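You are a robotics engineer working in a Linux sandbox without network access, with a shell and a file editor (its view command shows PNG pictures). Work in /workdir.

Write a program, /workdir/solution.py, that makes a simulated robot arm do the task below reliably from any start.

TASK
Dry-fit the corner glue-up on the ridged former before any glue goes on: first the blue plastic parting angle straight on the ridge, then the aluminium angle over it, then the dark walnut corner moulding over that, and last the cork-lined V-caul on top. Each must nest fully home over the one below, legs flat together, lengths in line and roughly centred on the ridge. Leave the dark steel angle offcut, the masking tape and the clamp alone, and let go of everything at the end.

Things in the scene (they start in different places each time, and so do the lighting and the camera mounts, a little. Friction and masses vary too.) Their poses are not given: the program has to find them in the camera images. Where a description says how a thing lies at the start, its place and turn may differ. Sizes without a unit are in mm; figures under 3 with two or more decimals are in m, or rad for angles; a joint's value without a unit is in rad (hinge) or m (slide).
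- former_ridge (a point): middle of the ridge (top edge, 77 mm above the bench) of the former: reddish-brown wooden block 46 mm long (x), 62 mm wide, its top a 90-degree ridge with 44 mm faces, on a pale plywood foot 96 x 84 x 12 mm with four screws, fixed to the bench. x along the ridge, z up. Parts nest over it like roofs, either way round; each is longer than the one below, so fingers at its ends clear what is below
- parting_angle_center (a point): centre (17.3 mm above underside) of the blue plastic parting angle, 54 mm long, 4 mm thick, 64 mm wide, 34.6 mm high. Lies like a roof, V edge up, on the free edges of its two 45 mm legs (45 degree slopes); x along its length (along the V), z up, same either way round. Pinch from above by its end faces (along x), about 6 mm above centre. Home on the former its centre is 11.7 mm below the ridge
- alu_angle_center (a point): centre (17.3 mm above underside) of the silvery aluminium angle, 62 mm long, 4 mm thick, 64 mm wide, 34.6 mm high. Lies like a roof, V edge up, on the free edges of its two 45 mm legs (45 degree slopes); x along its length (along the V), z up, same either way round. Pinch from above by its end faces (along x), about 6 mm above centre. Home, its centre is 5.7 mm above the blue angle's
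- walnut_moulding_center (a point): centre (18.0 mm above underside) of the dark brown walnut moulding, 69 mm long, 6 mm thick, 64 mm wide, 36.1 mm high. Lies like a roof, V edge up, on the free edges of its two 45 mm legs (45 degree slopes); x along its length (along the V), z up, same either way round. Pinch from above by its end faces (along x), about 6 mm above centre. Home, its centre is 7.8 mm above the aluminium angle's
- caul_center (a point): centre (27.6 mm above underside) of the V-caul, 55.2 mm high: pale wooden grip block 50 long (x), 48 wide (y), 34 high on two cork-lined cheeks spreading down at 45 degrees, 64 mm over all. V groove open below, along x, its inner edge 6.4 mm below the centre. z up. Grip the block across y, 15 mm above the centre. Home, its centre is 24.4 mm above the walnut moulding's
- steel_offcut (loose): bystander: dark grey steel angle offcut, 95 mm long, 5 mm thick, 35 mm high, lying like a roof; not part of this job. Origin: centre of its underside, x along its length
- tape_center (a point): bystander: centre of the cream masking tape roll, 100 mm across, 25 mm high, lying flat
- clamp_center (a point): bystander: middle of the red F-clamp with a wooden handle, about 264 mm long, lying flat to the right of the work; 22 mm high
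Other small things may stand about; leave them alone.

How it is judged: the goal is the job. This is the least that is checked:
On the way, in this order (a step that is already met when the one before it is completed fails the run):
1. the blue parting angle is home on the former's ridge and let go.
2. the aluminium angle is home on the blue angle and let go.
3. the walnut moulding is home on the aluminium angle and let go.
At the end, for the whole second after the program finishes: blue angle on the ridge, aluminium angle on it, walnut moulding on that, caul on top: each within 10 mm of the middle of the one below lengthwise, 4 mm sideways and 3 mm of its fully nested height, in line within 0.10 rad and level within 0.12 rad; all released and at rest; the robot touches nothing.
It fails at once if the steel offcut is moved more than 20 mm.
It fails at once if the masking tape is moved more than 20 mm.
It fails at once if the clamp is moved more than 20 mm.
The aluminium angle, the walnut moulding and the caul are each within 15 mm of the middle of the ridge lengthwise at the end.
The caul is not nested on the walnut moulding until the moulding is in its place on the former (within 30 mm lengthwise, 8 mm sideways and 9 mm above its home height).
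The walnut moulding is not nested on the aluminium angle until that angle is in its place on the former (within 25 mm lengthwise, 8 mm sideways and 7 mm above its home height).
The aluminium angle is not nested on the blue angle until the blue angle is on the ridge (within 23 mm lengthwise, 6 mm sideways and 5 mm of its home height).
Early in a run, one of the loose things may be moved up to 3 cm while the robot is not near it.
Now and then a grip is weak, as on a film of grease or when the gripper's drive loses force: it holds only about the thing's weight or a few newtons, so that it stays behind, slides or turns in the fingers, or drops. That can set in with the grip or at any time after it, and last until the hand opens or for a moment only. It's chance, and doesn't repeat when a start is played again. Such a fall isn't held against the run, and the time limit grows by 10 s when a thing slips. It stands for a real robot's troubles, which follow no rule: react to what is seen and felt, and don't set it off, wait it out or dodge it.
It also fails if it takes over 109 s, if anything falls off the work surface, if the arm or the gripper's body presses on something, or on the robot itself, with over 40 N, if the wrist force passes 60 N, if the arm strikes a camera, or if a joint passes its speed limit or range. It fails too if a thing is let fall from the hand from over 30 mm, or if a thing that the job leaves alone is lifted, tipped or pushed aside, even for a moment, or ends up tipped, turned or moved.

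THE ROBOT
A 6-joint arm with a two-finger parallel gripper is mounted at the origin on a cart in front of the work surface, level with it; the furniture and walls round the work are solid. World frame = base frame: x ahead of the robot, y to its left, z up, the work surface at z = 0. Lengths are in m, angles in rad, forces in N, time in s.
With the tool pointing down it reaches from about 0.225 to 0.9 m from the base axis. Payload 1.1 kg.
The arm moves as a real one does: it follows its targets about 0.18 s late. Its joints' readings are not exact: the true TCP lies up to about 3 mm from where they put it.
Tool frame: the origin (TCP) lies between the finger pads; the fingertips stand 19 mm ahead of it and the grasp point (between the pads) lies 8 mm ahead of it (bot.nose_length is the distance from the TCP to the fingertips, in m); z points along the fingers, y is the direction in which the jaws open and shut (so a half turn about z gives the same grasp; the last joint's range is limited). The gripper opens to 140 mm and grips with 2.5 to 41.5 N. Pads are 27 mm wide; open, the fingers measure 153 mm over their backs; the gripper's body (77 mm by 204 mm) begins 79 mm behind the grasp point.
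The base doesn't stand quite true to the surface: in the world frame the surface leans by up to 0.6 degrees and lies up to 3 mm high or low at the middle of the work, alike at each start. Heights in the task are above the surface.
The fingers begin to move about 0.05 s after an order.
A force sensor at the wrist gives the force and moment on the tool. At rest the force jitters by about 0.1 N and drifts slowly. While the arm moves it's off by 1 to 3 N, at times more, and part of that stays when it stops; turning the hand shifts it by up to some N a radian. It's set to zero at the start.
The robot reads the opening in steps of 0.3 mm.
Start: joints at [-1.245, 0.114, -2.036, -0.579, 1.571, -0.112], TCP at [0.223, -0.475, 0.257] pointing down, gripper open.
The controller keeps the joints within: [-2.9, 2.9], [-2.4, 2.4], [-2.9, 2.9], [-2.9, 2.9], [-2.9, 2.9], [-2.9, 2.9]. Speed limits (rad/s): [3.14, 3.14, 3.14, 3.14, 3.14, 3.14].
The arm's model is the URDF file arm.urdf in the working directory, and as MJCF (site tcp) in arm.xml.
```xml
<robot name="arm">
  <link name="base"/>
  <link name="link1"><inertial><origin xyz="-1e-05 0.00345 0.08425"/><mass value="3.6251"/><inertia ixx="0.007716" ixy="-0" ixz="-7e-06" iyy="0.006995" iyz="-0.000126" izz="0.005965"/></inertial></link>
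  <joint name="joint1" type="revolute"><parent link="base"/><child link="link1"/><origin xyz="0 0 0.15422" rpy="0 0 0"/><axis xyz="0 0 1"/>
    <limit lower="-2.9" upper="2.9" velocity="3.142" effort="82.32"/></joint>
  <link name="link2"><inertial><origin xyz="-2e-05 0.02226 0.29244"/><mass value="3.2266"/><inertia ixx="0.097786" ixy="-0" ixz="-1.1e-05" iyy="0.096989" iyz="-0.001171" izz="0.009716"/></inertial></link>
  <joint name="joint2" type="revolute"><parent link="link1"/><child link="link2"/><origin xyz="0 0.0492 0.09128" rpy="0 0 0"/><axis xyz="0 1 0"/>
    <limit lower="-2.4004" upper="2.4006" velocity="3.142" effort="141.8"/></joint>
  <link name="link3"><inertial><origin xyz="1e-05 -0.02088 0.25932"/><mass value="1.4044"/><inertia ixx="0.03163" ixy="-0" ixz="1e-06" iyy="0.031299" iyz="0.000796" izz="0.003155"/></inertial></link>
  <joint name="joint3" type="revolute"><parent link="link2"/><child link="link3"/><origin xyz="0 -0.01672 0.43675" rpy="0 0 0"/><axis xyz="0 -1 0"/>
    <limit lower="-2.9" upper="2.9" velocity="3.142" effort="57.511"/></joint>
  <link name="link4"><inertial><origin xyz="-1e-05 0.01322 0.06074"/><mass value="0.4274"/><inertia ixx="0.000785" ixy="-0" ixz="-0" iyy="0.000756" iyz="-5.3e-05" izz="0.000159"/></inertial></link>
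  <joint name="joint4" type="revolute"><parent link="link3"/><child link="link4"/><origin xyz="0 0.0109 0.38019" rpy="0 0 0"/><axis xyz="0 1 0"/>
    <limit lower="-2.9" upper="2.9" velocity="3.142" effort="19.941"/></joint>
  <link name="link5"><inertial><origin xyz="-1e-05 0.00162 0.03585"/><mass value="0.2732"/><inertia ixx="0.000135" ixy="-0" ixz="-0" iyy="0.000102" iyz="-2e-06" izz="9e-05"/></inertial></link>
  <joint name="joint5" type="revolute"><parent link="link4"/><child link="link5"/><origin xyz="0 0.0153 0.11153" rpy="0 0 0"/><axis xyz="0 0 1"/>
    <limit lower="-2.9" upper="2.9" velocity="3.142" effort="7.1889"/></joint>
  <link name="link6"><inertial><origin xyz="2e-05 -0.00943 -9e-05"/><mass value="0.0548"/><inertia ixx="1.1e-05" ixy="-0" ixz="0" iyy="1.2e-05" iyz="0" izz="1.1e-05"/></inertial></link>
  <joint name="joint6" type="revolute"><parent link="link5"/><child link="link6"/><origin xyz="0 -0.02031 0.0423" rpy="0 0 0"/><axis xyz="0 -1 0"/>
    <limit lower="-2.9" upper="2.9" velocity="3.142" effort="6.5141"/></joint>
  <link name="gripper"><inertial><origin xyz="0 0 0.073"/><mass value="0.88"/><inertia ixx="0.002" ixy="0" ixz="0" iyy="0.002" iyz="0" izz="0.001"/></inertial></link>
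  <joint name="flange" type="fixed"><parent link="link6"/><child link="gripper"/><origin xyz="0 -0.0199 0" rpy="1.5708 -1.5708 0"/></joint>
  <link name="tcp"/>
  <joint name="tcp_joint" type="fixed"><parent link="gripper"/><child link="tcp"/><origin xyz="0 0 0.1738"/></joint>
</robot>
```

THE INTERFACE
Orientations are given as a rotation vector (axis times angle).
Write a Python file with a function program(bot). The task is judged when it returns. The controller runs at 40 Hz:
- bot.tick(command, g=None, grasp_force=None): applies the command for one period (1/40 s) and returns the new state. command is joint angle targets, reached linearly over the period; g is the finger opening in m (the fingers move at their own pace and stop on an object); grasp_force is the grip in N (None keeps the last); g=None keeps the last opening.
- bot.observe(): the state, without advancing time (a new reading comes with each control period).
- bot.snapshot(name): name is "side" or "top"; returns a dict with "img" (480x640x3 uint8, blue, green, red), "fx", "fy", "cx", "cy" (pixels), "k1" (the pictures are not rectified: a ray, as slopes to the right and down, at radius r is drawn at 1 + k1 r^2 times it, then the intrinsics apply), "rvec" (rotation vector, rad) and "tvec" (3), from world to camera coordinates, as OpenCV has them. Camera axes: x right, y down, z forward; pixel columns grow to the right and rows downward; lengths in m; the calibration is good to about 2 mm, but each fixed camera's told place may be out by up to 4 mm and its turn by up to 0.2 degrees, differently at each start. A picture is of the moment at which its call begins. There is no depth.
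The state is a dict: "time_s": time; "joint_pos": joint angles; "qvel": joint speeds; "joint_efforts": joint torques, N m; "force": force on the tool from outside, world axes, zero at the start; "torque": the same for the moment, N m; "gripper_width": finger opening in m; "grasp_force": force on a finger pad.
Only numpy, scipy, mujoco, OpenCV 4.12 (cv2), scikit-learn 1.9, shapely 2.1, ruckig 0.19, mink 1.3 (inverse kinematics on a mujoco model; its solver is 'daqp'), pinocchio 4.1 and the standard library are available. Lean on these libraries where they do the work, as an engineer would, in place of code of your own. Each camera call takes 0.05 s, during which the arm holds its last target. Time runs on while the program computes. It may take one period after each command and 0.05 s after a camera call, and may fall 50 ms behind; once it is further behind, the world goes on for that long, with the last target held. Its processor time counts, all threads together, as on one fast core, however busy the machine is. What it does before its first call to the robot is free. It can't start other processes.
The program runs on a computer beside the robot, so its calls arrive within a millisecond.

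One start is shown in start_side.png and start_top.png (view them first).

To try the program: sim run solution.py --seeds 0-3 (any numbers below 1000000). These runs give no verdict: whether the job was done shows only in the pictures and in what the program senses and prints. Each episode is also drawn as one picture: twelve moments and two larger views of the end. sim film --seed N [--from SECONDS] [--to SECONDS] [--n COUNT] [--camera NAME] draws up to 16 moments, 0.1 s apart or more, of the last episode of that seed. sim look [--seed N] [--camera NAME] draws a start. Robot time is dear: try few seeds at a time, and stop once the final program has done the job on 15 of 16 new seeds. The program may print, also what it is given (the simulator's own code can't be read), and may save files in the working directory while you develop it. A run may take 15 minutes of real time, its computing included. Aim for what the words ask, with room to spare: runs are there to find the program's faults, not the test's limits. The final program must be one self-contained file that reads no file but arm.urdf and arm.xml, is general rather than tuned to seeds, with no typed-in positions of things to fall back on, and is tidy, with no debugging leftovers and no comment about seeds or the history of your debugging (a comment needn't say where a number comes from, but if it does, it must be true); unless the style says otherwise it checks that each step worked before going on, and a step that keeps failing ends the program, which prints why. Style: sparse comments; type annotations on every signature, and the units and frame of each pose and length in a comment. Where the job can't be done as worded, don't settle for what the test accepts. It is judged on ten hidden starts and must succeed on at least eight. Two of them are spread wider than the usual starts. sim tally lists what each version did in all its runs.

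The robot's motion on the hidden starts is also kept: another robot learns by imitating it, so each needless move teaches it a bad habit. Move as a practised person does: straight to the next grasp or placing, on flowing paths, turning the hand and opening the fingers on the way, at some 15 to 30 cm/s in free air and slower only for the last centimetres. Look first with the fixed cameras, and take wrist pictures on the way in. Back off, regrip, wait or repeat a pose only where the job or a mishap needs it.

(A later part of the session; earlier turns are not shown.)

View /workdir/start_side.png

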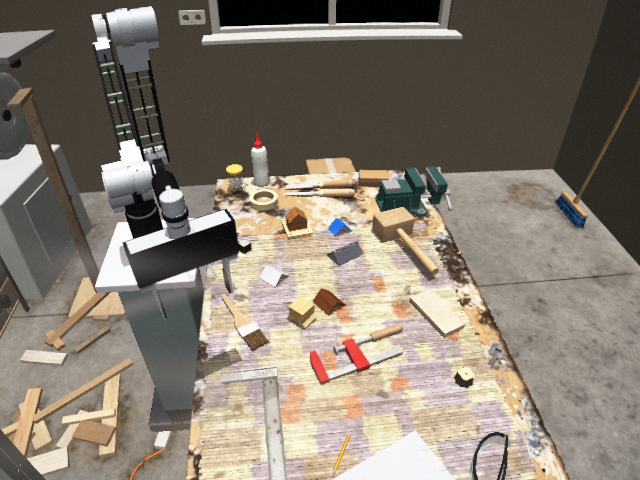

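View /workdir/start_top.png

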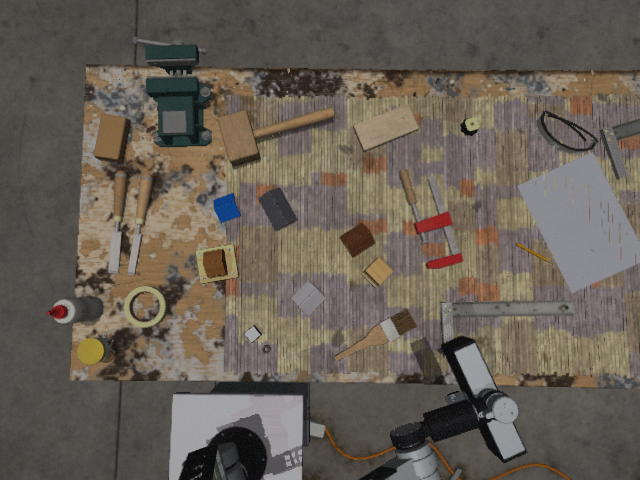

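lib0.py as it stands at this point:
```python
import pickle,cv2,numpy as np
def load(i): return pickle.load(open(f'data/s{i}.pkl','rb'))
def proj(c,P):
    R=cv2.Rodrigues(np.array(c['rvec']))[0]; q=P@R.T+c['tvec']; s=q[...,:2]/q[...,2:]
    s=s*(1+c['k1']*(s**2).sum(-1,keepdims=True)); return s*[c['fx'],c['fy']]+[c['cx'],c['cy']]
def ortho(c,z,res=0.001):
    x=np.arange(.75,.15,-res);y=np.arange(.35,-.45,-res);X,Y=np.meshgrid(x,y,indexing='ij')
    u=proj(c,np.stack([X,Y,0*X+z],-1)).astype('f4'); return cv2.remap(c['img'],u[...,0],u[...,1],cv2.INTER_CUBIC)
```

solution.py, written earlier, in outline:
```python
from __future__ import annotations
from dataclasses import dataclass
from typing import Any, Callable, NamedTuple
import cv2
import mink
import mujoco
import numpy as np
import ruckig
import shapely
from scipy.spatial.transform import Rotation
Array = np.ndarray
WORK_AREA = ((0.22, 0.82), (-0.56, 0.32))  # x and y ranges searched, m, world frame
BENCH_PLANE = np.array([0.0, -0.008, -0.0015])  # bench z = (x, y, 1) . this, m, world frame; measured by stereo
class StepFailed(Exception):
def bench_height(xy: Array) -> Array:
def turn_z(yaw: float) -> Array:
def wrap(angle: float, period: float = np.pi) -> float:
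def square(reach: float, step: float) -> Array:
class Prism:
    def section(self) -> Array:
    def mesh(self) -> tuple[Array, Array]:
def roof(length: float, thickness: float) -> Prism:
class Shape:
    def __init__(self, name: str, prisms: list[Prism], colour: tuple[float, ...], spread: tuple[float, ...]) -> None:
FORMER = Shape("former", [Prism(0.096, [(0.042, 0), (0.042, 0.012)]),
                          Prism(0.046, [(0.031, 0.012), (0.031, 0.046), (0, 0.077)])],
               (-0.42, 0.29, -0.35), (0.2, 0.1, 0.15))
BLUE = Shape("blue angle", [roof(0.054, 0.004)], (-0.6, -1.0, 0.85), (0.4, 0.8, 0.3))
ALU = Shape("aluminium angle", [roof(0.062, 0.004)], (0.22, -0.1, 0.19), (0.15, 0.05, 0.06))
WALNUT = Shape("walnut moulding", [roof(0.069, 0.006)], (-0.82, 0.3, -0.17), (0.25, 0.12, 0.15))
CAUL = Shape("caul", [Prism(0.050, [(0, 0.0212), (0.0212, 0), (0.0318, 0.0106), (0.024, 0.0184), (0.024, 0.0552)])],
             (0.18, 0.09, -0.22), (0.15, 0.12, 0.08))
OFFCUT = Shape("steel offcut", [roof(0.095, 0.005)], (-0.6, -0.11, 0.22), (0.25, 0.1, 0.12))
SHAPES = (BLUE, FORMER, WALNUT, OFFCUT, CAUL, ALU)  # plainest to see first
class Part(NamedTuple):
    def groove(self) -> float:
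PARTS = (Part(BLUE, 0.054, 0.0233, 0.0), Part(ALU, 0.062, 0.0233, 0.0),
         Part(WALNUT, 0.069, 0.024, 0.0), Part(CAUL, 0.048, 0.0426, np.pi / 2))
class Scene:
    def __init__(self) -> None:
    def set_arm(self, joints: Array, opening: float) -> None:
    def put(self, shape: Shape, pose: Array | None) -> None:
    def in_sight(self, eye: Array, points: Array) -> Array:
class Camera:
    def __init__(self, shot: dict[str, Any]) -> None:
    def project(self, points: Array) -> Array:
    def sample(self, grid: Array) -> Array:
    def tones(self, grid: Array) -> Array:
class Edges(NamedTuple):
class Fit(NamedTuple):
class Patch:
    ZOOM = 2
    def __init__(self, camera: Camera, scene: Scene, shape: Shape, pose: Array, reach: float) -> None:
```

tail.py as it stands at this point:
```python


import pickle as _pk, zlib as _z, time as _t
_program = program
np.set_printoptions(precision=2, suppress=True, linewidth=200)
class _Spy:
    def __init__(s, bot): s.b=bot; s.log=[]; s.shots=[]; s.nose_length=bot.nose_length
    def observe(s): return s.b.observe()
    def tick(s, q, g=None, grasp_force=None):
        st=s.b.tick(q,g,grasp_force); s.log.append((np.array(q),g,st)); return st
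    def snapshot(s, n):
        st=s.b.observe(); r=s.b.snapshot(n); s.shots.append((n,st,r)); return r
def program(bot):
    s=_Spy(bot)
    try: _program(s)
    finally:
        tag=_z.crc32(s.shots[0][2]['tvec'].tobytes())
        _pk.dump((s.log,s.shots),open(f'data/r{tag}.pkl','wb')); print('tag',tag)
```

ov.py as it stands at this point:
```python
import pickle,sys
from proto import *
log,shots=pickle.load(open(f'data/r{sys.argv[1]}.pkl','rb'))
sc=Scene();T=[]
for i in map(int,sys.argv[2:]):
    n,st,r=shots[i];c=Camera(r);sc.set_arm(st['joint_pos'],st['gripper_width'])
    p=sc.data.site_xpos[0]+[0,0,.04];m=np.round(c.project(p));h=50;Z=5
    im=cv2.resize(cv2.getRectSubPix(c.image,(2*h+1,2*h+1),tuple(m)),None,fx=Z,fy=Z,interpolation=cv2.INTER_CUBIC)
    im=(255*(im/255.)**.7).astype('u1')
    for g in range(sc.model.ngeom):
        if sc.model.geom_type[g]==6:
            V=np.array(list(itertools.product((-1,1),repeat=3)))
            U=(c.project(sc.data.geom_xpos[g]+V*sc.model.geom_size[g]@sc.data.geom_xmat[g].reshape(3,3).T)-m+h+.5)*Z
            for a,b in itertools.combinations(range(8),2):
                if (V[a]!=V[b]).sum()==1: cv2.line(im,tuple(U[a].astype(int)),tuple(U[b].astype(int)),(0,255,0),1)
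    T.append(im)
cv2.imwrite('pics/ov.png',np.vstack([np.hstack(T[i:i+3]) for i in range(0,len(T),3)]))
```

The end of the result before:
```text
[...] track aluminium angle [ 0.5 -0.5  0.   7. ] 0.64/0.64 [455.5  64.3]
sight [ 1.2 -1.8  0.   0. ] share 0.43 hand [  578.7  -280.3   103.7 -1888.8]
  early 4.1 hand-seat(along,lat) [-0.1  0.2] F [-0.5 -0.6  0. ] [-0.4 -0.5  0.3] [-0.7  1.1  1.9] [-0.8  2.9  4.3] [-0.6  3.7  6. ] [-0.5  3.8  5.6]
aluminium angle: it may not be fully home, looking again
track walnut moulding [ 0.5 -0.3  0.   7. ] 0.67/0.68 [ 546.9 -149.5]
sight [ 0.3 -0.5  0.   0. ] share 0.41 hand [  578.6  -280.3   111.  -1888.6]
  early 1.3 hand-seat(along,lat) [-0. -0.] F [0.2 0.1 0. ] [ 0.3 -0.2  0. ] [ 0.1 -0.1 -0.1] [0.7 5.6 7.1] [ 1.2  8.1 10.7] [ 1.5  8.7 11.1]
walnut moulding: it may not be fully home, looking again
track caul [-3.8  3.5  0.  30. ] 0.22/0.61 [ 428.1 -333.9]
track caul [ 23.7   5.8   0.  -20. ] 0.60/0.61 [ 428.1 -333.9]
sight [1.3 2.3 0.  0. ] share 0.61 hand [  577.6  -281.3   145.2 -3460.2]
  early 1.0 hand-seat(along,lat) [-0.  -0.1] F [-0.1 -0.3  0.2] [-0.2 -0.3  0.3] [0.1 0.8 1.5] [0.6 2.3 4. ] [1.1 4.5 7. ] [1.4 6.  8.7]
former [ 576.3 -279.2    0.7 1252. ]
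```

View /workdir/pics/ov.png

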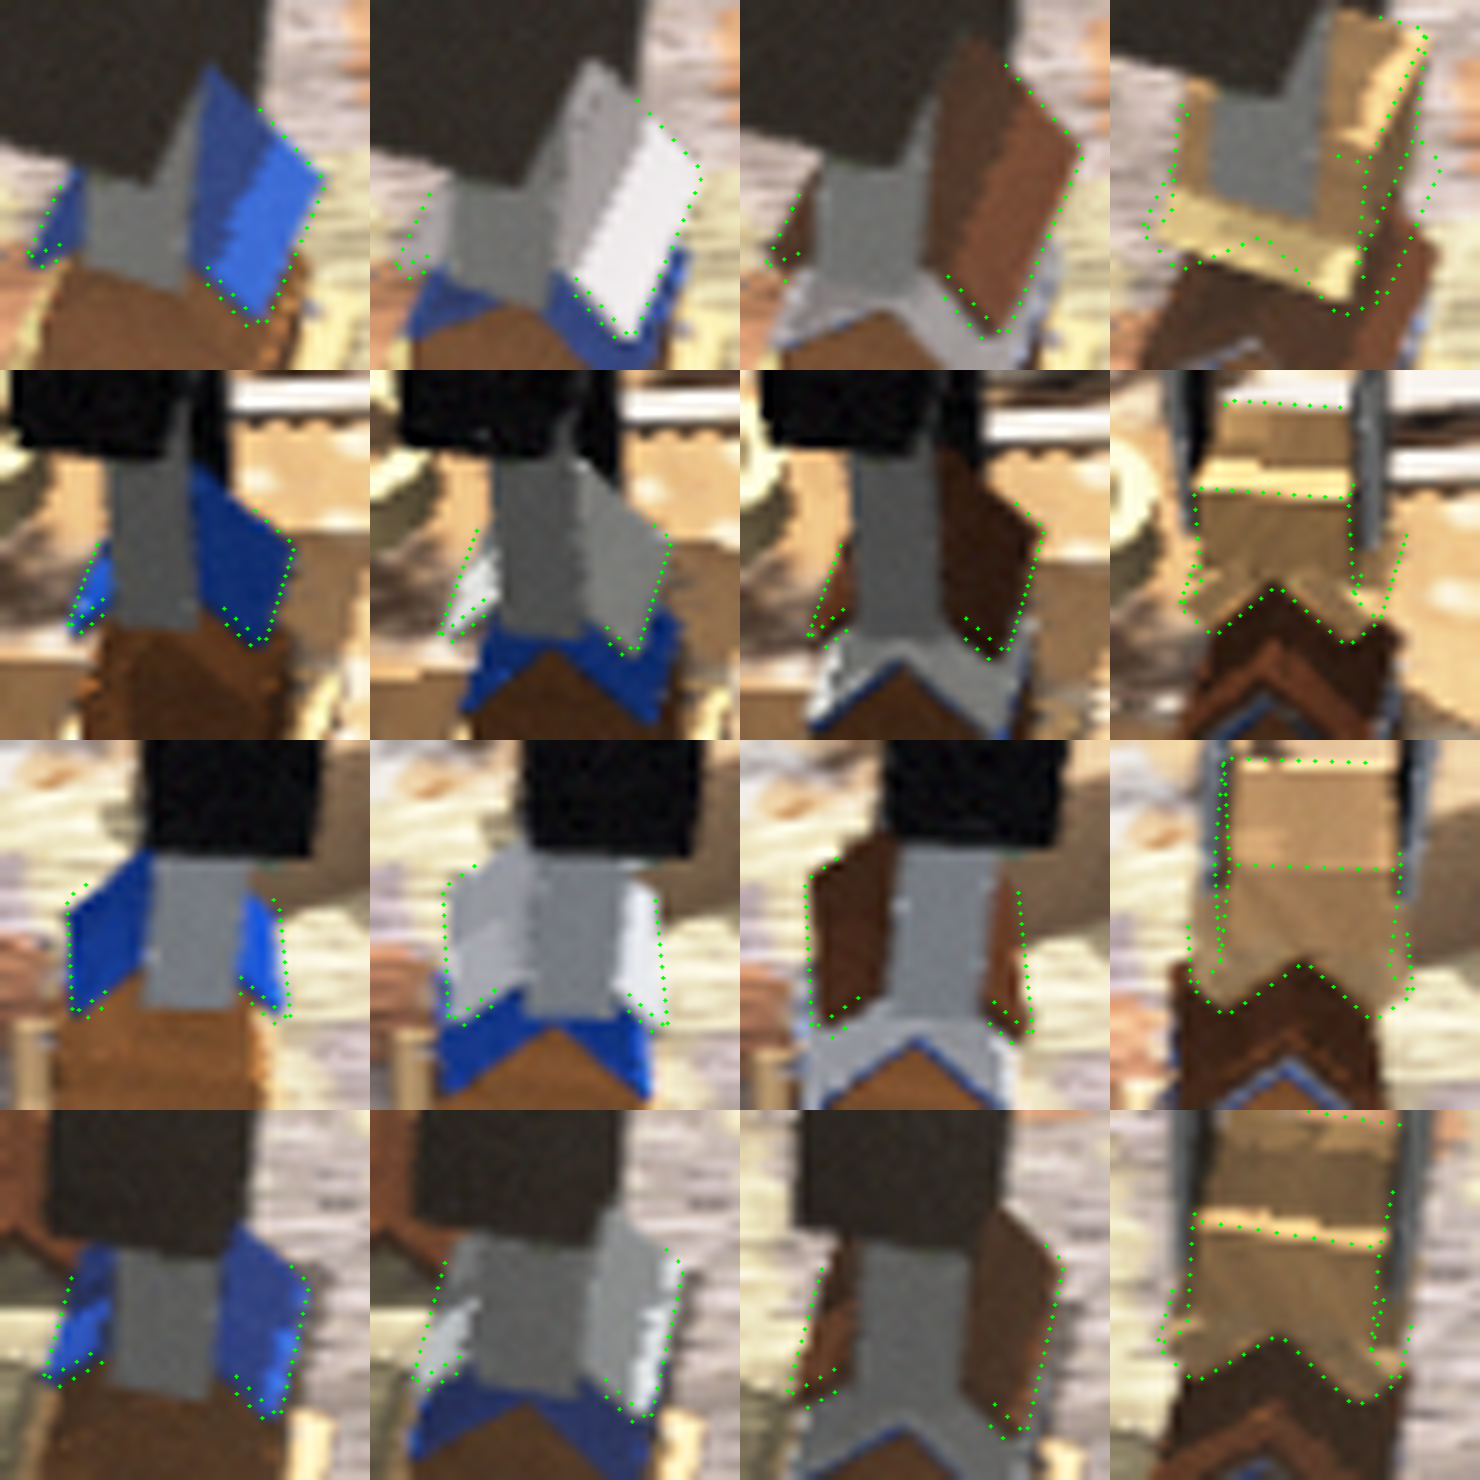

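```bash
cd /workdir; cat > st.py <<'E'
import solution as S,numpy as np,cv2
from lib0 import *
np.set_printoptions(precision=2,suppress=True,linewidth=200)
S.BENCH_PLANE[:]=0
sc=S.Scene();R=[]
for s in range(14):
    d=load(s);top,side=S.Camera(d['top']),S.Camera(d['side']);sc.set_arm(d['st']['joint_pos'],.14)
    for sh in S.SHAPES: sc.put(sh,None)
    tk=[]
    for k,sh in enumerate(S.SHAPES):
        f=S.find(top,side,sc,sh,tk,S.bench_height);tk.append(f[0].pose)
        P=[g.pose[:3] for g in f];sl=[(c.eye-p)[:2]/(c.eye-p)[2] for c,p in zip((top,side),P)]
        R.append([s,k,*P[0][:2],-1e3*(P[1]-P[0])[1]/(sl[1]-sl[0])[1],f[0].pose[3]])
R=np.array(R);E=np.eye(14)[R[:,0].astype(int)];off=(R[:,3]>.02)*1.;fo=(R[:,1]==1)*1.
for name,X in(('plane',[R[:,2]-.55,R[:,3]+.15]),('step',[R[:,2]-.55,R[:,3]+.15,off*(1-fo),off*fo,fo])):
    A=np.column_stack(X+[E]);c=np.linalg.lstsq(A,R[:,4])[0];print(name,c[:len(X)],c[len(X):].mean(),(R[:,4]-A@c).std())
z=R[:,4]-E@c[len(X):]
for i in np.argsort(R[:,3]): print(int(R[i,0]),S.SHAPES[int(R[i,1])].name[:4],R[i,2:4]*1e3,'%.1f'%z[i],end=' | ' if i%3 else '\n')
d=load(3);cv2.imwrite('pics/z.png',cv2.resize(d['side']['img'][200:480,170:570],None,fx=3.5,fy=3.5,interpolation=cv2.INTER_CUBIC))
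E
python st.py
```

View /workdir/pics/z.png

```text
plane [-3.18 -7.5 ] -0.23965644481267298 1.0418700420582752
step [-3.14 -5.17 -1.12  0.02 -0.14] 0.03661721571690516 0.9917615492883215
0 waln [ 543.  -412.5] 3.1 | 1 alum [ 571. -412.] 1.5 | 11 alum [ 555.  -400.7] 0.7 | 6 alum [ 547.3 -378.7] 2.9 | 5 caul [ 610.3 -365. ] -1.7 | 4 form [ 588.  -350.3] 0.2 | 8 waln [ 513.7 -348. ] 1.5 | 3 waln [ 425.2 -347.3] 3.2 | 0 blue [ 439.3 -334.3] 1.6
7 caul [ 432.9 -333.7] 1.2 | 9 alum [ 477.5 -331. ] 1.2 | 1 blue [ 479.1 -330.7] 1.6
2 alum [ 513.2 -320.7] 0.9 | 2 stee [ 646.  -320.7] 0.3
11 caul [ 426.  -314.7] 0.1 | 6 caul [ 606.3 -295.3] 0.5 | 13 stee [ 454.3 -291.3] -0.6
10 blue [ 601.3 -288.7] 0.7
7 form [ 581.  -279.2] 1.4 | 3 caul [ 580.  -278.5] -0.5 | 13 alum [ 532.6 -264.7] 2.5 | 9 form [ 632.5 -260.7] -0.0 | 12 waln [ 633.5 -255.5] 0.5 | 8 caul [ 646.2 -255.2] 0.1 | 10 form [ 436.8 -245.5] 0.9 | 4 stee [ 488.  -243.5] -0.6
12 caul [ 374.2 -229.8] 0.5 | 11 waln [ 567.  -229.3] 0.5 | 11 blue [ 487.3 -202.8] 1.3
12 form [ 511.8 -201.7] 0.5 | 5 alum [ 553.5 -198.7] 0.4 | 5 blue [ 419.  -198.3] 0.2
3 form [ 684.8 -192.5] 0.0 | 1 caul [ 663.2 -174.2] -0.6 | 6 stee [ 468.  -166.3] -0.9
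0 stee [ 602.3 -162.8] 0.8
3 alum [ 548.7 -156.2] 1.1 | 4 waln [ 598.3 -155.5] -0.2 | 7 waln [ 551.1 -149. ] -0.6 | 6 form [ 688.4 -142.7] -0.5 | 2 form [ 542.7 -139.7] -1.1 | 2 waln [ 665.5 -137.4] 0.1 | 8 form [ 509.6 -131.1] -0.3 | 1 waln [ 466. -131.] -0.5 | 5 stee [ 663.8 -122.3] -1.2
7 blue [ 635.3 -101. ] 0.9
9 caul [466.7 -93. ] -0.2 | 13 caul [423.2 -92.7] 0.2 | 10 alum [468.2 -87.3] 1.0 | 10 waln [675.3 -85. ] -2.0 | 13 waln [542.8 -79.8] -2.1 | 12 alum [532.3 -78.5] -0.6 | 8 stee [308.5 -68. ] -0.2
0 alum [549.2 -33.3] -0.1 | 4 alum [582.8 -25.3] 0.6 | 9 blue [535.1 -23.5] 0.4
13 form [623.   35.3] -2.2 | 6 blue [607.3  38.7] -2.2
12 stee [461.3  42.7] -2.9
10 caul [464.3  43.7] -1.7 | 3 stee [452.5  44. ] -2.2
5 form [451.2  45.5] -0.5 | 4 blue [464.8  45.8] -2.4
8 blue [475.5  47.6] -1.5
5 waln [615.2  50. ] 0.9 | 11 stee [617.7  50.3] -2.5
1 form [457.   51.7] 0.1 | 3 blue [613.2  51.7] -4.0
1 stee [605.  52.] -2.8
0 form [634.3  52.2] -2.7 | 6 waln [479.8  53.8] -2.5 | 8 alum [612.3  54. ] -2.4 | 2 caul [638.5  59. ] -1.9 | 9 stee [618.5  59.2] -2.8
2 blue [472.  60.] -1.7
10 stee [609.   60.5] -2.7
7 stee [635.2  61.2] -3.9
7 alum [460.3  64.9] -2.3 | 4 caul [627.6  66.1] -1.4 | 11 form [448.6  66.3] 0.1 | 9 waln [477.   67.2] -2.3 | 13 blue [454.2  67.3] 0.4
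0 caul [476.2  67.7] -4.0 | 12 blue [619.7  67.9] -1.0
```

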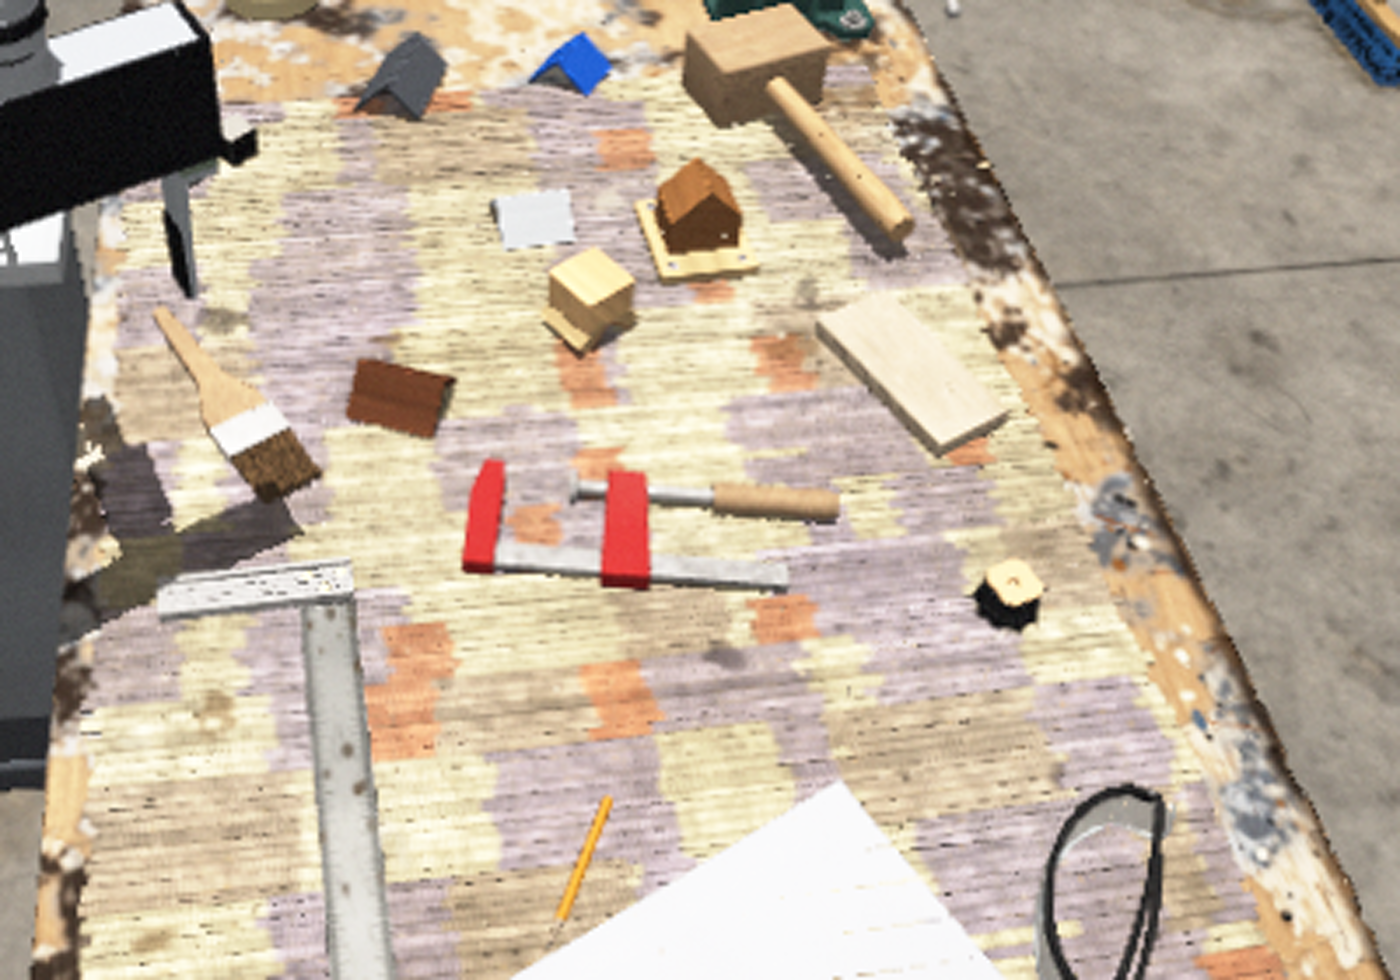

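```bash
cd /workdir; cat solution.py > cal.py; cat >> cal.py <<'E'

def program(bot):
    j=Job(bot);j.survey();a=j.arm;a.opening=0.0
    for x,y in [(.42,-.40),(.62,-.40),(.68,-.29),(.53,-.27),(.39,-.22),(.39,-.10),(.53,-.09),(.68,-.07),(.55,.0),(.54,.13),(.66,.15),(.45,.15),(.37,.04)]:
        if min(np.hypot(p[0]-x,p[1]-y) for p in j.poses.values())<.068: continue
        g=a.nearest(np.array([x,y,0,np.pi/2]));c=a.travel(g,.11,.07 if a.goal()[2]<.05 else 0)
        a.add(Stroke(UP*(.019-.11),SINK),c.end-.1);a.finish(.2);f=a.state['force'][2]
        a.add(Stroke(UP*-.016,.01));a.finish(0,lambda:a.state['force'][2]-f>2);h=a.hand();a.halt(h)
        print('%.2f %.2f %.1f  model %.1f'%(x,y,(h[2]-.011)*1e3,bench_height(h)*1e3))
E
sim run cal.py --seeds 1; sim run cal.py --seeds 6
```

```text
seed 1: ran (41.28 s, 0.38 s of it while the program computed)
  peaks (forces smoothed over 0.04 s; joint_speed as a share of its limit): {'wrist_N': 26.23, 'joint_speed': 0.31}
  printed:
    0.42 -0.40 3.5  model 1.7
    0.68 -0.29 3.0  model 0.8
    0.53 -0.27 2.6  model 0.7
    0.39 -0.22 2.0  model 0.3
    0.39 -0.10 1.1  model -0.7
    0.53 -0.09 1.3  model -0.8
    0.68 -0.07 1.5  model -0.9
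    0.55 0.00 0.8  model -1.5
    0.54 0.13 -4.1  model -2.5
    0.66 0.15 -4.0  model -2.7
    0.45 0.15 -4.4  model -2.7
    0.37 0.04 0.2  model -1.8
seed 1 drawn, picture: /workdir/pics/film_20_1.png
1 run
seed 6: ran (44.15 s, 0.4 s of it while the program computed)
  peaks (forces smoothed over 0.04 s; joint_speed as a share of its limit): {'wrist_N': 43.03, 'joint_speed': 0.31}
  printed:
    0.42 -0.40 3.5  model 1.7
    0.62 -0.40 3.8  model 1.7
    0.68 -0.29 3.0  model 0.8
    0.53 -0.27 2.6  model 0.7
    0.39 -0.22 2.0  model 0.3
    0.39 -0.10 1.1  model -0.7
    0.53 -0.09 1.3  model -0.8
    0.68 -0.07 1.5  model -0.9
    0.55 0.00 0.8  model -1.5
    0.54 0.13 -4.1  model -2.5
    0.66 0.15 -4.0  model -2.7
    0.45 0.15 -0.2  model -2.7
    0.37 0.04 0.2  model -1.8
seed 6 drawn, picture: /workdir/pics/film_21_6.png
1 run
```

View /workdir/pics/film_21_6.png

```bash
cd /workdir; cat > hb.py <<'E'
import pickle,numpy as np,cv2,mujoco,v1 as S
from scipy.optimize import minimize
np.set_printoptions(precision=1,suppress=True,linewidth=200)
class No:
    def put(s,*a):pass
    def in_sight(s,e,p):return np.ones(len(p),bool)
sc=S.Scene();D=[]
for tag in (2228344114,555796904,4106601365,646288098,3377462867):
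    log,shots=pickle.load(open(f'data/r{tag}.pkl','rb'))
    for i,(n,st,r) in enumerate(shots):
        if n!='side':continue
        sc.set_arm(st['joint_pos'],.1);mujoco.mj_kinematics(sc.model,sc.data);R=sc.data.site_xmat[0].reshape(3,3)
        p=sc.data.site_xpos[0]+R[:,2]*(.008-.13)+[0,0,-.13]
        pose=np.append(p,np.arctan2(R[1,1],R[0,1]));cam=S.Camera(r)
        D.append((tag,i,pose,S.Patch(cam,No(),S.Shape('h',[S.Prism(.2,[(.02,.1),(.02,.26)])],0,0),pose,.07),np.abs(st['qvel']).max(),st['gripper_width']))
def mk(v):
    L,W,z0,z1=v/1e3; return S.Shape('h',[S.Prism(L,[(W/2,z0),(W/2,z1)])],0,0)
def ev(v,DD):
    sh=mk(v);out=[]
    for d in DD: d[3].shape=sh;out.append(d[3].refine(d[2],.012,0))
    return out
v=np.array([185,45,98,165.])
for it in range(4):
  for k in (0,1,3):
    c=[v+np.eye(4)[k]*s*(3,1.5,.7,.3)[it] for s in range(-3,4)];t=[np.mean([f.score for f in ev(x,D[::4])]) for x in c];v=c[np.argmax(t)]
  print(v,max(t))
F=ev(v,D);T=[]
for d,f in zip(D,F): print(d[0],d[1],d[2][:3]*1e3,(f.pose-d[2])[:2]*1e3,'%.2f v%.2f w%.0f'%(f.score,d[4],d[5]*1e3))
for d,f in list(zip(D,F))[::9][:9]:
    p=d[3];e=p.edges(f.pose);cam=p.camera;h=50;Z=5;m=np.round(cam.project(f.pose[:3]+[0,0,.13]))
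    im=cv2.resize(cv2.getRectSubPix(cam.image,(2*h+1,2*h+1),tuple(m)),None,fx=Z,fy=Z,interpolation=cv2.INTER_CUBIC)
    for u in (cam.project(f.pose[:3]+e.offsets)-m+h+.5)*Z-.5: cv2.circle(im,tuple(np.round(u*8).astype(int)),8,(0,255,0),-1,cv2.LINE_AA,3)
    T.append(im)
while len(T)%3:T.append(0*T[0])
cv2.imwrite('pics/ov.png',np.vstack([np.hstack(T[i:i+3]) for i in range(0,len(T),3)]))
E
python hb.py
```

View /workdir/pics/ov.png

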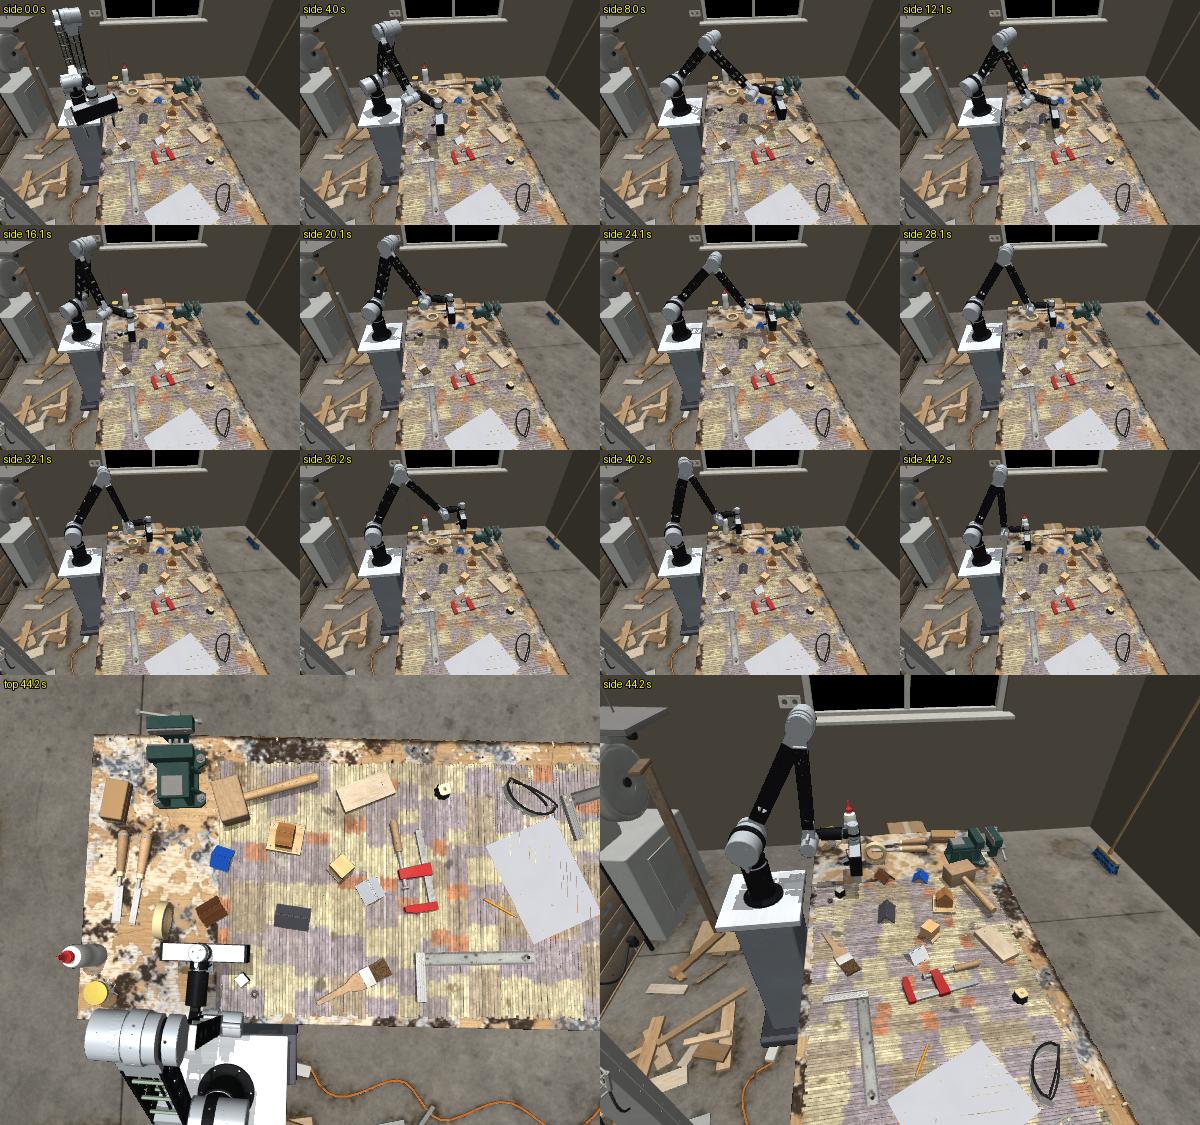

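```text
[194.  45.  98. 174.] 0.5634976029396057
[198.5  45.   98.  178.5] 0.6324586480855942
[200.6  42.9  98.  179.9] 0.6544946789741516
[201.5  42.3  98.  180.2] 0.6576325088739395
2228344114 1 [ 222.5 -475.4  249.3] [ 3.2 -3.5] 0.76 v0.00 w140
2228344114 2 [ 298.4 -433.6  250.1] [ 4. -4.] 0.68 v0.60 w78
2228344114 3 [459.8  40.5 111.5] [ 3.8 -5.2] 0.64 v0.55 w54
2228344114 4 [459.2  48.2 111.6] [ 3.5 -4.5] 0.64 v0.07 w54
2228344114 5 [459.2  48.7 111.7] [ 4.3 -5.5] 0.64 v0.01 w54
2228344114 6 [460.5  47.5  69.3] [ 2.3 -2.5] 0.62 v0.00 w74
2228344114 7 [ 551.2 -325.3  135.6] [ 3.4 -6.4] 0.66 v0.57 w86
2228344114 8 [461.5  40.1 117.6] [ 3.  -3.5] 0.64 v0.26 w62
2228344114 9 [459.8  47.7 117.6] [ 3.4 -1.8] 0.63 v0.03 w62
2228344114 10 [459.6  48.6 117.6] [ 3.5 -3.4] 0.63 v0.01 w62
2228344114 11 [459.1  48.3  74.7] [ 3.5 -6.5] 0.64 v0.00 w82
2228344114 12 [464.  -35.4 135.8] [ 3.2 -5.2] 0.69 v2.04 w93
2228344114 13 [459.5  41.2 123. ] [ 4.3 -5.7] 0.64 v0.65 w69
2228344114 14 [458.9  48.  123.1] [ 3.9 -4.7] 0.63 v0.06 w69
2228344114 15 [459.1  48.7 123.4] [ 3.8 -5.1] 0.63 v0.01 w69
2228344114 16 [460.   48.1  82.6] [ 3.4 -4.8] 0.64 v0.00 w89
2228344114 17 [ 615.9 -123.4  135.3] [ 3.2 -5.3] 0.79 v1.31 w72
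2228344114 18 [464.4  43.1 150.7] [ 3.2 -5.7] 0.74 v0.14 w48
2228344114 19 [460.2  48.4 150.5] [ 4.  -5.2] 0.75 v0.01 w48
2228344114 20 [459.8  48.9 150.4] [ 4. -5.] 0.75 v0.00 w48
2228344114 21 [458.1  49.7 116.6] [ 3.5 -5.2] 0.74 v0.00 w68
2228344114 23 [ 300.5 -398.9  250.3] [ 3.3 -4. ] 0.74 v0.01 w68
555796904 1 [ 222.5 -475.4  249.3] [-1.  -3.7] 0.70 v0.00 w140
555796904 2 [409.1 -75.4 133.8] [-1.3 -3.3] 0.70 v0.65 w76
555796904 3 [ 589.6 -351.    98.9] [-1.2 -3.2] 0.61 v0.05 w54
555796904 4 [ 590.7 -348.7   77. ] [-1.7 -4.2] 0.59 v0.01 w69
555796904 6 [ 242.  -142.5  200.7] [-1.2 -1.8] 0.67 v0.02 w70
555796904 7 [454.  -70.7 138.2] [-1.5 -2.7] 0.69 v0.61 w85
555796904 8 [ 589.5 -351.   103.9] [-1.2 -3.7] 0.61 v0.04 w62
555796904 9 [ 589.8 -350.2   78.8] [-1.7 -3.4] 0.60 v0.00 w78
555796904 10 [ 593.  -294.8  143.7] [-1.8 -4.7] 0.58 v0.35 w91
555796904 11 [ 589.8 -349.3  111.6] [-1.5 -3.5] 0.60 v0.05 w69
555796904 12 [ 588.9 -349.1   87. ] [-1.5 -4.3] 0.59 v0.00 w85
555796904 13 [617.6 -60.  153.8] [-1.8 -2.6] 0.57 v0.49 w70
555796904 14 [ 590.8 -348.7  145.8] [-2.  -6.2] 0.60 v0.05 w49
4106601365 1 [ 222.5 -475.4  249.3] [-2.  0.] 0.77 v0.00 w140
4106601365 2 [ 349.2 -296.9  130.1] [-2.7  1. ] 0.72 v0.58 w76
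4106601365 3 [451.5  46.4  95. ] [-2.  6.] 0.61 v0.08 w54
4106601365 4 [450.5  43.6  72. ] [-2.5  4. ] 0.63 v0.01 w69
4106601365 5 [504.7 -83.  137.1] [-1.9  3.6] 0.74 v0.94 w84
4106601365 6 [451.   42.9 101. ] [-1.8  4.2] 0.60 v0.09 w62
4106601365 7 [455.1  42.6  78.4] [-2.3  4.9] 0.61 v0.00 w77
4106601365 8 [483.7  42.6 142.3] [-1.   3.5] 0.61 v1.13 w87
4106601365 9 [455.   43.  108.7] [-2.8  1.9] 0.61 v0.07 w69
4106601365 10 [452.6  42.6  81.2] [-2.2  5. ] 0.61 v0.00 w85
4106601365 11 [ 569.9 -258.2  150.3] [-1.8  1.5] 0.72 v0.57 w66
4106601365 12 [453.3  41.4 142.1] [-1.9  4. ] 0.71 v0.07 w48
4106601365 13 [451.3  41.3 118.8] [-1.   3.5] 0.72 v0.01 w64
646288098 1 [ 222.5 -475.4  249.3] [3.5 1.1] 0.75 v0.00 w140
646288098 2 [531.4 -62.8 132. ] [3.8 0.8] 0.68 v0.47 w76
646288098 3 [ 690.3 -140.4   96.9] [3.9 0.2] 0.58 v0.05 w54
646288098 4 [ 687.9 -141.2   74.4] [4. 4.] 0.59 v0.01 w70
646288098 6 [275.2 -56.6 200.8] [4.3 3.6] 0.62 v0.02 w70
646288098 7 [ 464.6 -278.6  136.3] [4.2 2.2] 0.75 v0.70 w85
646288098 8 [ 689.9 -142.1  102. ] [3.8 1.3] 0.59 v0.04 w62
646288098 9 [ 689.1 -141.7   78. ] [4.2 2.7] 0.58 v0.00 w77
646288098 10 [584.4 -42.8 143.9] [3.8 3.7] 0.56 v0.59 w90
646288098 11 [ 689.8 -141.2  111. ] [4.1 1.1] 0.57 v0.05 w69
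646288098 12 [ 689.1 -140.3   89.6] [4.3 2.5] 0.57 v0.00 w85
646288098 14 [275.5 -55.8 200.8] [4.3 4.7] 0.61 v0.02 w85
646288098 15 [ 506.6 -222.7  150.5] [4.5 0. ] 0.64 v0.73 w69
646288098 16 [ 688.9 -142.8  143.9] [4.7 1.5] 0.73 v0.05 w48
646288098 17 [ 687.6 -139.4  120.3] [4.5 2.5] 0.74 v0.00 w64
3377462867 1 [ 222.5 -475.4  249.3] [-2.1 -0.7] 0.75 v0.00 w140
3377462867 2 [ 538.8 -187.4  132.8] [-2.5 -0.8] 0.61 v0.44 w76
3377462867 3 [ 579.8 -278.5   97.6] [-2.2  0.1] 0.65 v0.05 w54
3377462867 4 [ 578.2 -280.9   73.4] [-2.2  1. ] 0.62 v0.00 w69
3377462867 5 [503.8 -68.1 138.6] [-2.2  0.3] 0.63 v0.50 w84
3377462867 6 [ 579.  -280.4  103.7] [-1.8  0.7] 0.66 v0.05 w62
3377462867 7 [ 577.8 -280.1   82.2] [-2.   0.5] 0.63 v0.00 w77
3377462867 9 [ 252.9 -122.6  200.8] [-2.2  1.8] 0.65 v0.02 w78
3377462867 10 [ 408.4 -138.6  143.5] [-1.8 -0.9] 0.57 v0.65 w91
3377462867 11 [ 578.9 -280.5  111. ] [-1.3  1. ] 0.65 v0.05 w69
3377462867 12 [ 578.5 -280.8   87.3] [-2.   0.2] 0.63 v0.00 w85
3377462867 14 [ 252.8 -122.8  200.7] [-2.4  0.8] 0.66 v0.02 w85
3377462867 15 [ 348.7 -237.9  152.1] [-2.2  0.2] 0.75 v1.12 w70
3377462867 16 [ 577.8 -281.4  145.2] [-2.4 -0.3] 0.72 v0.05 w48
3377462867 17 [ 577.1 -282.1  120.6] [-1.8 -0.2] 0.77 v0.00 w64
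```

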